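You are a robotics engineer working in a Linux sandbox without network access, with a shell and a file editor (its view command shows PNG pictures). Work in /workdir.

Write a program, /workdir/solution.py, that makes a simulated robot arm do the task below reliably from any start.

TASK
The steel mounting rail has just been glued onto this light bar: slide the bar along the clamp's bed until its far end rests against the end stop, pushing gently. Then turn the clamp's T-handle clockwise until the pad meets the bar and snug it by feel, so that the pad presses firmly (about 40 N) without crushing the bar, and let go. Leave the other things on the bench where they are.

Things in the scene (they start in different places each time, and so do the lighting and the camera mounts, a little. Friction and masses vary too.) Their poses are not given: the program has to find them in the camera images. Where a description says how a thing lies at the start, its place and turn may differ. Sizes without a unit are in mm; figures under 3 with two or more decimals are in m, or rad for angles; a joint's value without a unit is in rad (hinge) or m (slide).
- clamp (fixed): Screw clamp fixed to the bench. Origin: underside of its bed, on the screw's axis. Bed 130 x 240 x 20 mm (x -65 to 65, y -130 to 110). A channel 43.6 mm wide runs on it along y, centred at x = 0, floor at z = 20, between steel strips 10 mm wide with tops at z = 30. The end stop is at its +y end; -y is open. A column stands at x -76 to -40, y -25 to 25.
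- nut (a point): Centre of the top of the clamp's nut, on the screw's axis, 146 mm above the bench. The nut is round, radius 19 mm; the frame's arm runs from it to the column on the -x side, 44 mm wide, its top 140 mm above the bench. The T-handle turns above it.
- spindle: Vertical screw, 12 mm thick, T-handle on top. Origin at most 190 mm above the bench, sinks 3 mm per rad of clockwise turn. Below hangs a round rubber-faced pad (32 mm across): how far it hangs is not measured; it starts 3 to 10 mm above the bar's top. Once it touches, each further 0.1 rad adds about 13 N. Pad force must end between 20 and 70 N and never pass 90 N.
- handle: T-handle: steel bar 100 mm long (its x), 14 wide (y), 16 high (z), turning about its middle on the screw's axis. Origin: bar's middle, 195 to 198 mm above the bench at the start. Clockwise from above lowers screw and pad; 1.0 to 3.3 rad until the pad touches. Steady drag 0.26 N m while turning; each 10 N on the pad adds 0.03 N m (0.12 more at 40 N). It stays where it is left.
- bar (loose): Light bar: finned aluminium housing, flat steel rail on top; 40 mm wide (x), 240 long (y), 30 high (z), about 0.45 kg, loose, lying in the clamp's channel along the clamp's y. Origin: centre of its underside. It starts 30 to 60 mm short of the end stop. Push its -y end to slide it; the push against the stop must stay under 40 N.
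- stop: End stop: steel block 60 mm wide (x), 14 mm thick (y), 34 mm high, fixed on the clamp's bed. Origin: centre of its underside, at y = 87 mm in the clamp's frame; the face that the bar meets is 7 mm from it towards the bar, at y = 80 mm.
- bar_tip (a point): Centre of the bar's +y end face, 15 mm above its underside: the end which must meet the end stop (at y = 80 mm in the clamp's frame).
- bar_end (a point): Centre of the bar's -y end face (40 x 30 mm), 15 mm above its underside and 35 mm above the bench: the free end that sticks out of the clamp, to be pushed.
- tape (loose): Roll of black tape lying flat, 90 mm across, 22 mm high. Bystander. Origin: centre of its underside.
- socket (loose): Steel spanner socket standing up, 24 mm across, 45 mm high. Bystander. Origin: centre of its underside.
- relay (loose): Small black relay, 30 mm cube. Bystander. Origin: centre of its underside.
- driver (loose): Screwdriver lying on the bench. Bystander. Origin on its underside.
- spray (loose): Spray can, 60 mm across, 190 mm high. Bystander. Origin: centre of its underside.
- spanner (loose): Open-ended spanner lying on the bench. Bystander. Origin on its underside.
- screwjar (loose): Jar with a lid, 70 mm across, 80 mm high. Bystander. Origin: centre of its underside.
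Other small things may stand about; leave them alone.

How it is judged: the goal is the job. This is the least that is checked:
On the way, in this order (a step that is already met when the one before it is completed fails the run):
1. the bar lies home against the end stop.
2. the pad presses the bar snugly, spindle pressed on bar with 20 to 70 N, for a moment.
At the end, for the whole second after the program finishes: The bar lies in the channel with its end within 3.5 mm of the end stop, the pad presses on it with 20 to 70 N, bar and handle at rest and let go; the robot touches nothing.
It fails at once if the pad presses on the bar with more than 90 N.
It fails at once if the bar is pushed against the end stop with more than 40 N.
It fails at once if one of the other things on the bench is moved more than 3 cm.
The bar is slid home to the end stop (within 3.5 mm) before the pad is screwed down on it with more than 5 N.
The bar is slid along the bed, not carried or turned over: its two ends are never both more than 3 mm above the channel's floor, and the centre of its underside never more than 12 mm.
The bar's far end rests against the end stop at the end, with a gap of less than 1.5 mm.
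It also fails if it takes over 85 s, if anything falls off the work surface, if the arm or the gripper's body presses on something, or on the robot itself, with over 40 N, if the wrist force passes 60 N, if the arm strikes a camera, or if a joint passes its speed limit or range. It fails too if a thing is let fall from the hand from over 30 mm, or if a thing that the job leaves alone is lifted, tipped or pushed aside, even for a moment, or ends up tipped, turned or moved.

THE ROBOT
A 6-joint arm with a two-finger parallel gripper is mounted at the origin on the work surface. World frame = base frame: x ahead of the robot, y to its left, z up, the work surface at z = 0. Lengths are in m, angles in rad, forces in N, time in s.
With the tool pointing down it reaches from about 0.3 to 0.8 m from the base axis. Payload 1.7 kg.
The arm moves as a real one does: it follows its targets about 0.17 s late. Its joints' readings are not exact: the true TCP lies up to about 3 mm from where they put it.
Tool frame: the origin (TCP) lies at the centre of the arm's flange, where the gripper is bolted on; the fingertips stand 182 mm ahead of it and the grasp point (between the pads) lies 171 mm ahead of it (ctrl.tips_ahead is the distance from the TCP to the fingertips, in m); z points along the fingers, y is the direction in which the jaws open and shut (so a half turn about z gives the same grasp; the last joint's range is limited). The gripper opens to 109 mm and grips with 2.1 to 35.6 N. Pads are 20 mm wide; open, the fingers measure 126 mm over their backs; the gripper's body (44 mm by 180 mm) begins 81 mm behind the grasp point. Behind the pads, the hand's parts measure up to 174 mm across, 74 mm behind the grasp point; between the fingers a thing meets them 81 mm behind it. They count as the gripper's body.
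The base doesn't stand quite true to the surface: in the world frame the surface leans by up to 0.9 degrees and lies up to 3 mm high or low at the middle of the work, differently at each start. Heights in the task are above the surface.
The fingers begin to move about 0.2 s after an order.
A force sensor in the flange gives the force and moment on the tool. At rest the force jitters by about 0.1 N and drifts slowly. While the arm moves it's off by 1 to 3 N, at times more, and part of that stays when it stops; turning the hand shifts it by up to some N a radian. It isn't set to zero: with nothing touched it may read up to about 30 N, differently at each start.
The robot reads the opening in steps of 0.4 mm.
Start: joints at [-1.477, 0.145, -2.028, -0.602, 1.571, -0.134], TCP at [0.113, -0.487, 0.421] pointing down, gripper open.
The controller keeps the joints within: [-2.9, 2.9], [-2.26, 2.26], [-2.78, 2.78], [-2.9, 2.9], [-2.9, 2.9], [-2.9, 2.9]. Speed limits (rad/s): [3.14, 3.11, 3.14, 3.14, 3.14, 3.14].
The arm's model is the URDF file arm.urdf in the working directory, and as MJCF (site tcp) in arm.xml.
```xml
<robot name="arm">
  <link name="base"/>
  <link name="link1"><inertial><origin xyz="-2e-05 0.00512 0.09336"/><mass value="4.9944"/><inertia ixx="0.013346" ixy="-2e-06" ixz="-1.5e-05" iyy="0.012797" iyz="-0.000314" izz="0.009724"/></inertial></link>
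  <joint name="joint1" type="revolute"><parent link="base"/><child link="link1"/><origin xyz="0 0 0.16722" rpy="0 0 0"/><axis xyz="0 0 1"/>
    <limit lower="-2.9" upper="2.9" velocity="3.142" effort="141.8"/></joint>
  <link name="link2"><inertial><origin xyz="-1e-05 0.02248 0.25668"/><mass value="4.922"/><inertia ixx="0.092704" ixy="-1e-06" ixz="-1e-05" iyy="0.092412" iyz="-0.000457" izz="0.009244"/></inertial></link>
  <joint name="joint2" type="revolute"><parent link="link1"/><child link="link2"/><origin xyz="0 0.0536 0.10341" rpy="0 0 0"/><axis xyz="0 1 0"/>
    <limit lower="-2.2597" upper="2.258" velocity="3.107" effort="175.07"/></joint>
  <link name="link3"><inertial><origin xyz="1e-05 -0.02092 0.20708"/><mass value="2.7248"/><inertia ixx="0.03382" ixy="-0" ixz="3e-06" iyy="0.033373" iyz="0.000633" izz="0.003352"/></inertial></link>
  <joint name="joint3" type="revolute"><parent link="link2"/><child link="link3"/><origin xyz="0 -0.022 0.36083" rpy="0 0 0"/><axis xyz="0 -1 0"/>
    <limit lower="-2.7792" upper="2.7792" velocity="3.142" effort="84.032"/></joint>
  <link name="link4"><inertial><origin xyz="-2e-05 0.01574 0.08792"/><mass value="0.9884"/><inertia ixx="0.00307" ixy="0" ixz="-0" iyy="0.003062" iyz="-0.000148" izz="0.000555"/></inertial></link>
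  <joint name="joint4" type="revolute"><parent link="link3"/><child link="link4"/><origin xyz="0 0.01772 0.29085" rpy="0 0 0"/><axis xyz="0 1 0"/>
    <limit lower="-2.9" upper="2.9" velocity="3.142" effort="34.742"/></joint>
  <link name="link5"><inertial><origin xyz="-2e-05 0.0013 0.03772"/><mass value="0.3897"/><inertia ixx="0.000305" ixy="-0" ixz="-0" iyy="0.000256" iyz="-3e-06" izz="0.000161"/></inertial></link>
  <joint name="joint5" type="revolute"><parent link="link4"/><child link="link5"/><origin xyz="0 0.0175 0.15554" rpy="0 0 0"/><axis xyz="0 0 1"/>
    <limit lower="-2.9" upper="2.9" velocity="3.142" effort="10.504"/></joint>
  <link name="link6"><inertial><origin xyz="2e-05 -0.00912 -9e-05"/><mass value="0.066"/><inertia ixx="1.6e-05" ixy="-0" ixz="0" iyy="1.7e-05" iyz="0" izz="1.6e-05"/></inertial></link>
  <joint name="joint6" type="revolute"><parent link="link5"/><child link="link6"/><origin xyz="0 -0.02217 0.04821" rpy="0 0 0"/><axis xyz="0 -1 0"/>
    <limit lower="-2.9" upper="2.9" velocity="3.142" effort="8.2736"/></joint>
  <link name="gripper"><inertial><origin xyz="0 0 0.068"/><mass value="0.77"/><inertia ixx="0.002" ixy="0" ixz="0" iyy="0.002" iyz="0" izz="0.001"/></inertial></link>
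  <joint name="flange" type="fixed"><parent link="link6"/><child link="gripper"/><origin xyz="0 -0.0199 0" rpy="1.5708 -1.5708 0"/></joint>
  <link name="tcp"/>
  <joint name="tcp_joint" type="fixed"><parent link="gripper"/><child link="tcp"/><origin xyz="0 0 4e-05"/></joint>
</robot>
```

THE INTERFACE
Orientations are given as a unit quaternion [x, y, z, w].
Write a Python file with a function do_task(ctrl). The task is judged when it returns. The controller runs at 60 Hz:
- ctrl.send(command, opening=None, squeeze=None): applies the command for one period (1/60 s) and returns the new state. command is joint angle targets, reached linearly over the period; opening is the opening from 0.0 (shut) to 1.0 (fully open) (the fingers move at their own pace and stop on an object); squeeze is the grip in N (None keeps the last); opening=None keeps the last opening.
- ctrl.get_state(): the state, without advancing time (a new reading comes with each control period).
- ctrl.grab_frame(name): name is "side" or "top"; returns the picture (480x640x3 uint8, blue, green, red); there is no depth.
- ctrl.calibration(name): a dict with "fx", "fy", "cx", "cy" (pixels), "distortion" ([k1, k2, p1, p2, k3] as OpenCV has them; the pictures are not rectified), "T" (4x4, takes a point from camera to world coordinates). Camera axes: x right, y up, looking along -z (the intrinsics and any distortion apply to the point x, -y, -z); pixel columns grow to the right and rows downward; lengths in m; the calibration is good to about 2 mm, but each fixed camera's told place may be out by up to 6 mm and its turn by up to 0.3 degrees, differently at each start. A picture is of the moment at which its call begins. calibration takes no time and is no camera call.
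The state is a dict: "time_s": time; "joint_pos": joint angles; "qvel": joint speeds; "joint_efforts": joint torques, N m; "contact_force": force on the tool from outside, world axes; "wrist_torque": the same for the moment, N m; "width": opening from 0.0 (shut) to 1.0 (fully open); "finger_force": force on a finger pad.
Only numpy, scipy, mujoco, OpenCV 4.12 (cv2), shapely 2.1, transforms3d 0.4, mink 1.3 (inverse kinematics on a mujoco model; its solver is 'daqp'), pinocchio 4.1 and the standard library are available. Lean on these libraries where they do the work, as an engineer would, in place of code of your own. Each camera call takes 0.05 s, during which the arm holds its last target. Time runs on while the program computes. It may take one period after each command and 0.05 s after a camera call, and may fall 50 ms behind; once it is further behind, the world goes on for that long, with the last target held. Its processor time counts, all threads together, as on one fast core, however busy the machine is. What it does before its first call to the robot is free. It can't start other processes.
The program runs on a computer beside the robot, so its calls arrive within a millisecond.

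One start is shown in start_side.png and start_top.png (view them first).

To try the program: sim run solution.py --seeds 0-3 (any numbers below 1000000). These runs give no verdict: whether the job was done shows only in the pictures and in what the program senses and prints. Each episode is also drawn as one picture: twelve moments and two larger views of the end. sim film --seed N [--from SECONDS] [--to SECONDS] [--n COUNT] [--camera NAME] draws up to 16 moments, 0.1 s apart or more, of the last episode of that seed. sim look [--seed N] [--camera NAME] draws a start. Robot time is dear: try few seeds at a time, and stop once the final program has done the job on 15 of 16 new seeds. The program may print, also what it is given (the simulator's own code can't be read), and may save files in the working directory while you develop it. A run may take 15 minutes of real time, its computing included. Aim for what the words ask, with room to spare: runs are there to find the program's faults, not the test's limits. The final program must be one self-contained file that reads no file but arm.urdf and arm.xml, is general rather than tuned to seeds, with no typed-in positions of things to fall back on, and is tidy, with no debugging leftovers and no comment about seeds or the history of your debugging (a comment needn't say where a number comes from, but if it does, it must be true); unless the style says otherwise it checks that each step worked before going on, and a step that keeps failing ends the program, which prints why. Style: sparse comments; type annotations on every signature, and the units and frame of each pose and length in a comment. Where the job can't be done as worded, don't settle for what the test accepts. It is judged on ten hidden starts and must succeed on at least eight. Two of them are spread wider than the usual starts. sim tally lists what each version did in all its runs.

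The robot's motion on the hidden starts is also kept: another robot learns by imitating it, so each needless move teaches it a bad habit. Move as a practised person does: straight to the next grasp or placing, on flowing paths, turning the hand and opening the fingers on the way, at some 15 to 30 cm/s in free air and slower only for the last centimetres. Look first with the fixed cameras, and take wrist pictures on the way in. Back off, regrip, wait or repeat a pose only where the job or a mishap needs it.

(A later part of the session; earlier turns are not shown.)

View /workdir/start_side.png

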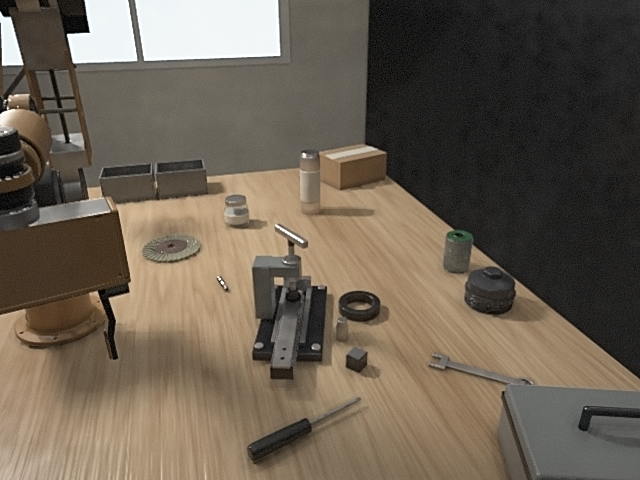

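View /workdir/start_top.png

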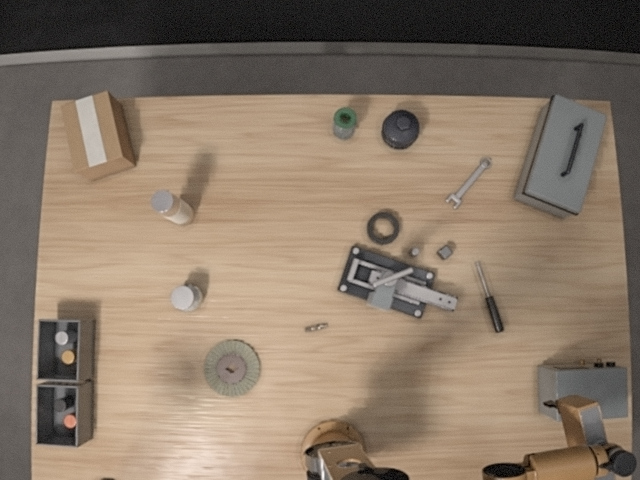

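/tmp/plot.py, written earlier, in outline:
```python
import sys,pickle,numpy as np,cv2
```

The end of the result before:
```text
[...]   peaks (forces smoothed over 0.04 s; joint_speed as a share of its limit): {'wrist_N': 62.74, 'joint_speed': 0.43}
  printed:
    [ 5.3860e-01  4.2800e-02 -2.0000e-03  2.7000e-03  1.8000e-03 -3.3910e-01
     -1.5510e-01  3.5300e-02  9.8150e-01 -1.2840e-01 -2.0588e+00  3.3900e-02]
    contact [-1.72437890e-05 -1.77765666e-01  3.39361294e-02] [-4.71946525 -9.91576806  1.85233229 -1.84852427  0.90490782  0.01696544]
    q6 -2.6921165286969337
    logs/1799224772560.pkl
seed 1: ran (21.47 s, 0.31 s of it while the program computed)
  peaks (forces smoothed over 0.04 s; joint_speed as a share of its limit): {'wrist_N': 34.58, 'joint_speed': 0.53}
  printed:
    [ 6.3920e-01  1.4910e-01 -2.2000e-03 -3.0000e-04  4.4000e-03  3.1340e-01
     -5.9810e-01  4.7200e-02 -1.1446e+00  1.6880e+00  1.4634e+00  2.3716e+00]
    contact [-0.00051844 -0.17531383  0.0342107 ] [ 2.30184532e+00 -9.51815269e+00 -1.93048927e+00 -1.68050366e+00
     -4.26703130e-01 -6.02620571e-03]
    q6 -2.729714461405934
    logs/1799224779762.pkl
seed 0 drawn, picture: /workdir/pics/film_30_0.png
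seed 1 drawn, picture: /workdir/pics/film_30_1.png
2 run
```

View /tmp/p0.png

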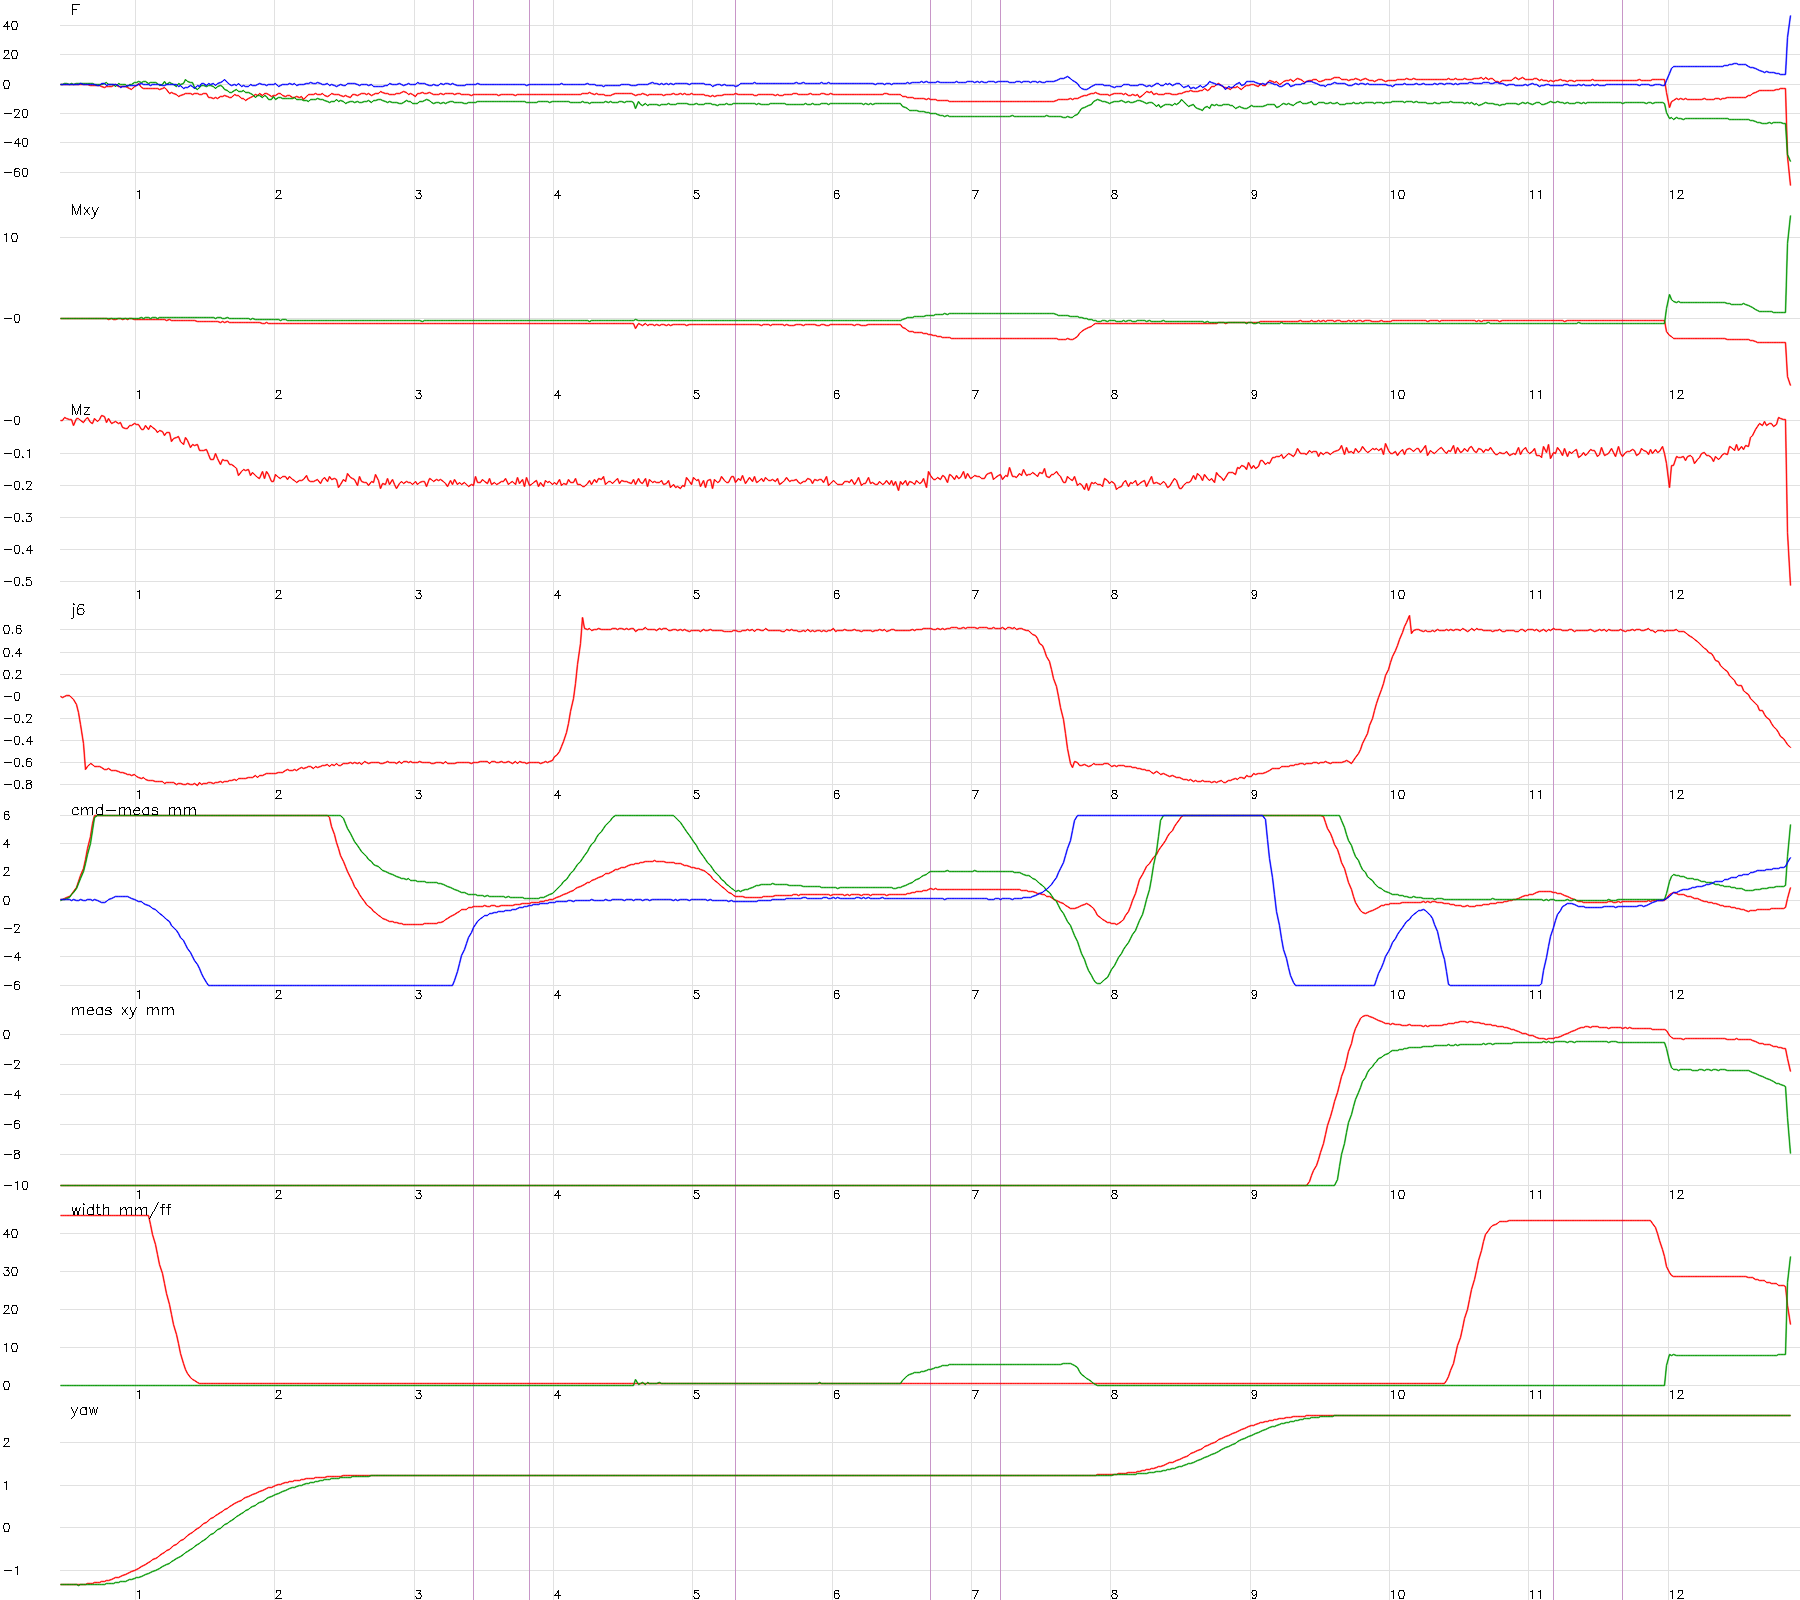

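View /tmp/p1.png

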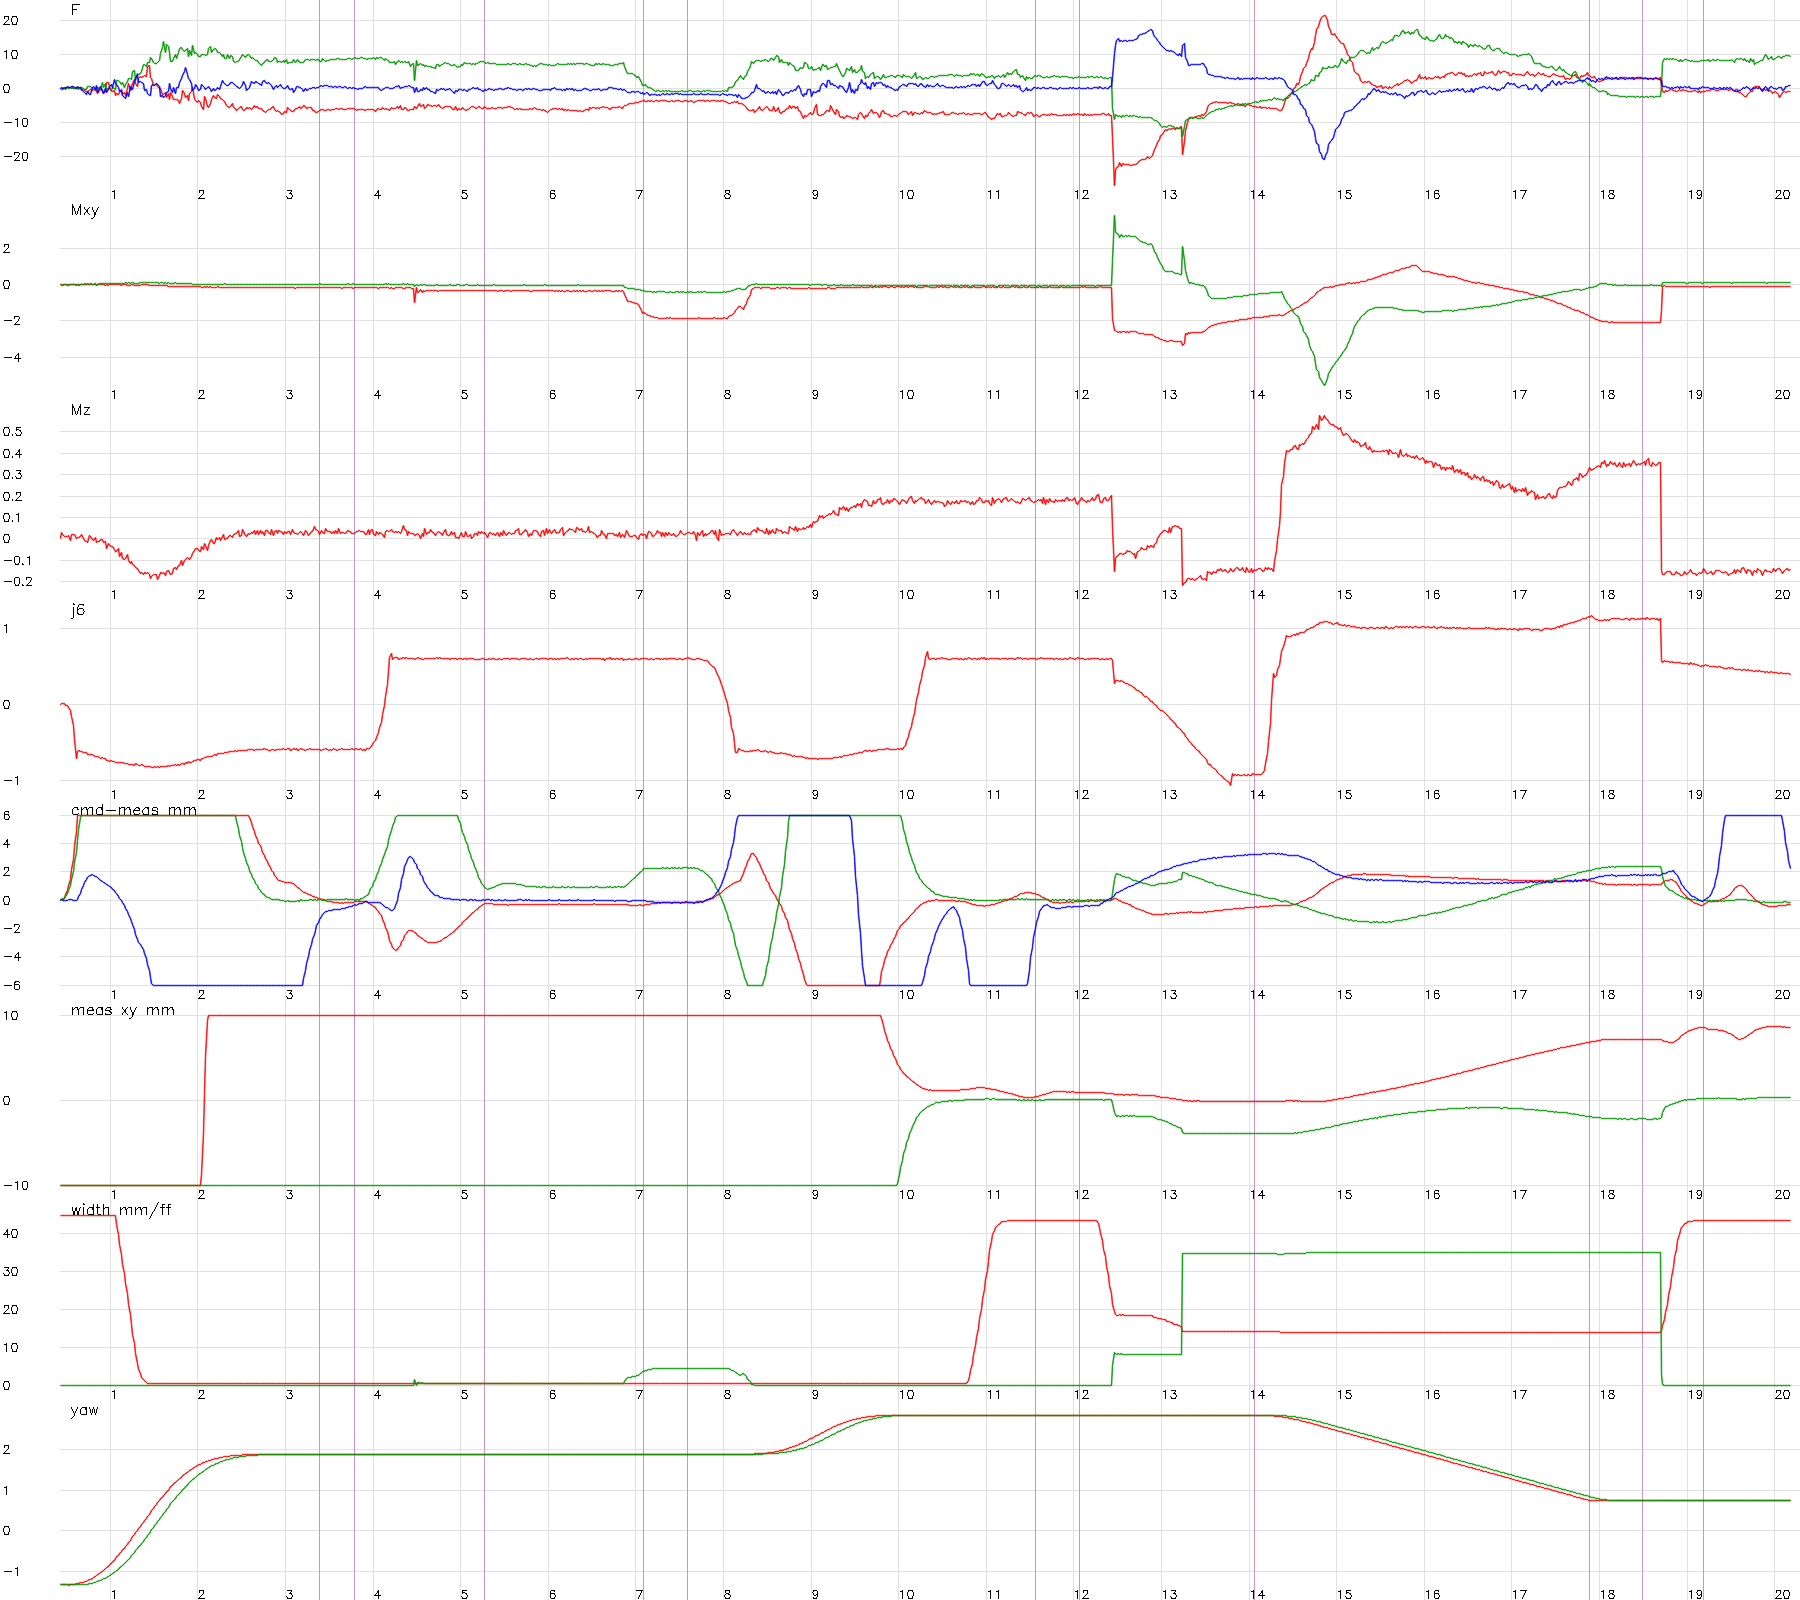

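```bash
cd /workdir; cat > /tmp/an.py <<'E'
import sys,pickle,numpy as np;sys.path.insert(0,'/tmp')
from plot import plot
np.set_printoptions(suppress=True,precision=4,linewidth=160)
for f in ['logs/1799224772560.pkl','logs/1799224779762.pkl']:
    sc,L=pickle.load(open(f,'rb'));tag=L[:,1]
    free=(tag<=1)|((tag==5)&(L[:,8]>.07))|(tag==6);psi=L[:,9]
    for nh in (1,2):
        B=np.c_[tuple([psi*0+1]+[g(k*psi) for k in range(1,nh+1) for g in(np.cos,np.sin)])]
        c=np.linalg.lstsq(B[free],L[free,10:16],rcond=None)[0];r=L[:,10:16]-B@c
        print(nh,r[free].std(0),'end',r[tag==11].mean(0) if (tag==11).any() else '');print(c)
        if nh==1:W=r
m=tag==8;p=L[m,6:8];a=psi[m];c,s=np.cos(a),np.sin(a)
A=np.r_[np.c_[c*0+1,c*0,c,-s],np.c_[c*0,c*0+1,s,c]];b=np.r_[p[:,0],p[:,1]]
for n in (30,45,60,90,120,len(a)):
    k=np.r_[0:n,len(a):len(a)+n];x=np.linalg.lstsq(A[k],b[k],rcond=None)[0];print(n,a[0]-a[n-1],(x-np.r_[sc[:2],0,0])*1e3)
res=(b-A@x).reshape(2,-1).T
r=p-x[:2];w=W[m];cr=r[:,0]*w[:,1]-r[:,1]*w[:,0]
plot([("res",res*1e3),("z+3psi",1e3*(L[m,8]-.003*a)),("F",w[:,:3]),("F from M",np.c_[-w[:,4],w[:,3]]/.171),("Mz,corr",np.c_[w[:,5],w[:,5]+cr+.003*w[:,2]].clip(.15)),("j6,corr",np.c_[L[m,18],L[m,18]+cr+.003*w[:,2]].clip(.8)),("j6-Mz",(L[m,18]-w[:,5]).clip(.55))],L[m,0],'/tmp/p0.png')
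E
python3 /tmp/an.py
```

View /tmp/p0.png

View /workdir/pics/film_30_1.png

```text
1 [0.8821 0.9123 0.8213 0.018  0.0166 0.0091] end 
[[  6.5814   8.6281 -27.1394   0.2894  -0.2228   0.0699]
 [ -6.9123   3.317   -0.1915  -0.1479   0.3088  -0.0406]
 [ -2.7551  -6.8816   0.0712  -0.2905  -0.1602  -0.0963]]
2 [0.8643 0.8457 0.8135 0.0148 0.0158 0.009 ] end 
[[  6.837    8.8711 -26.9825   0.3027  -0.2301   0.0712]
 [ -7.237    3.2551  -0.3815  -0.1629   0.3179  -0.0418]
 [ -3.0675  -7.0523  -0.1158  -0.3058  -0.1514  -0.0977]
 [  0.2594   0.6333   0.1739   0.0168  -0.0075   0.0022]
 [  0.521    0.4369   0.3177   0.0268  -0.0148   0.0026]]
1 [1.0113 0.9096 1.1061 0.018  0.0163 0.01  ] end [ 0.3218 -1.3723 -0.2166 -0.0055  0.0147 -0.005 ]
[[ -0.932  -11.0476  -6.9613  -0.0638   0.0121   0.0518]
 [  4.2396   2.6686  -0.1634   0.0405   0.0852  -0.1816]
 [ -1.5988   5.1452   0.1609  -0.0726   0.0162  -0.0382]]
2 [1.0101 0.8238 1.09   0.0141 0.0137 0.0098] end [ 0.1806 -2.5403 -0.7902 -0.0385  0.0373 -0.0094]
[[ -0.8885 -10.6185  -6.7347  -0.0488   0.0002   0.054 ]
 [  4.2394   2.4642  -0.3096   0.0265   0.0996  -0.184 ]
 [ -1.5949   5.0427   0.08    -0.0809   0.0251  -0.0396]
 [  0.0457   0.1944   0.0539  -0.0019   0.0057  -0.0007]
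 [  0.0917   0.9456   0.5068   0.0343  -0.028    0.005 ]]
30 0.05335938226380055 [ 1.6834 -4.8602  2.0103 -0.3321]
45 0.16621009471888382 [ 3.0661 -3.5299  2.9395  1.3464]
60 0.31253994520410977 [ 3.4345 -4.1326  3.4831  0.8925]
90 0.6127764564761851 [ 3.7436 -5.0343  4.0916  0.1588]
120 0.913957011375496 [ 3.8136 -5.1741  4.2136  0.062 ]
230 2.0163578338871 [ 3.9269 -5.2514  4.3496  0.063 ]
```

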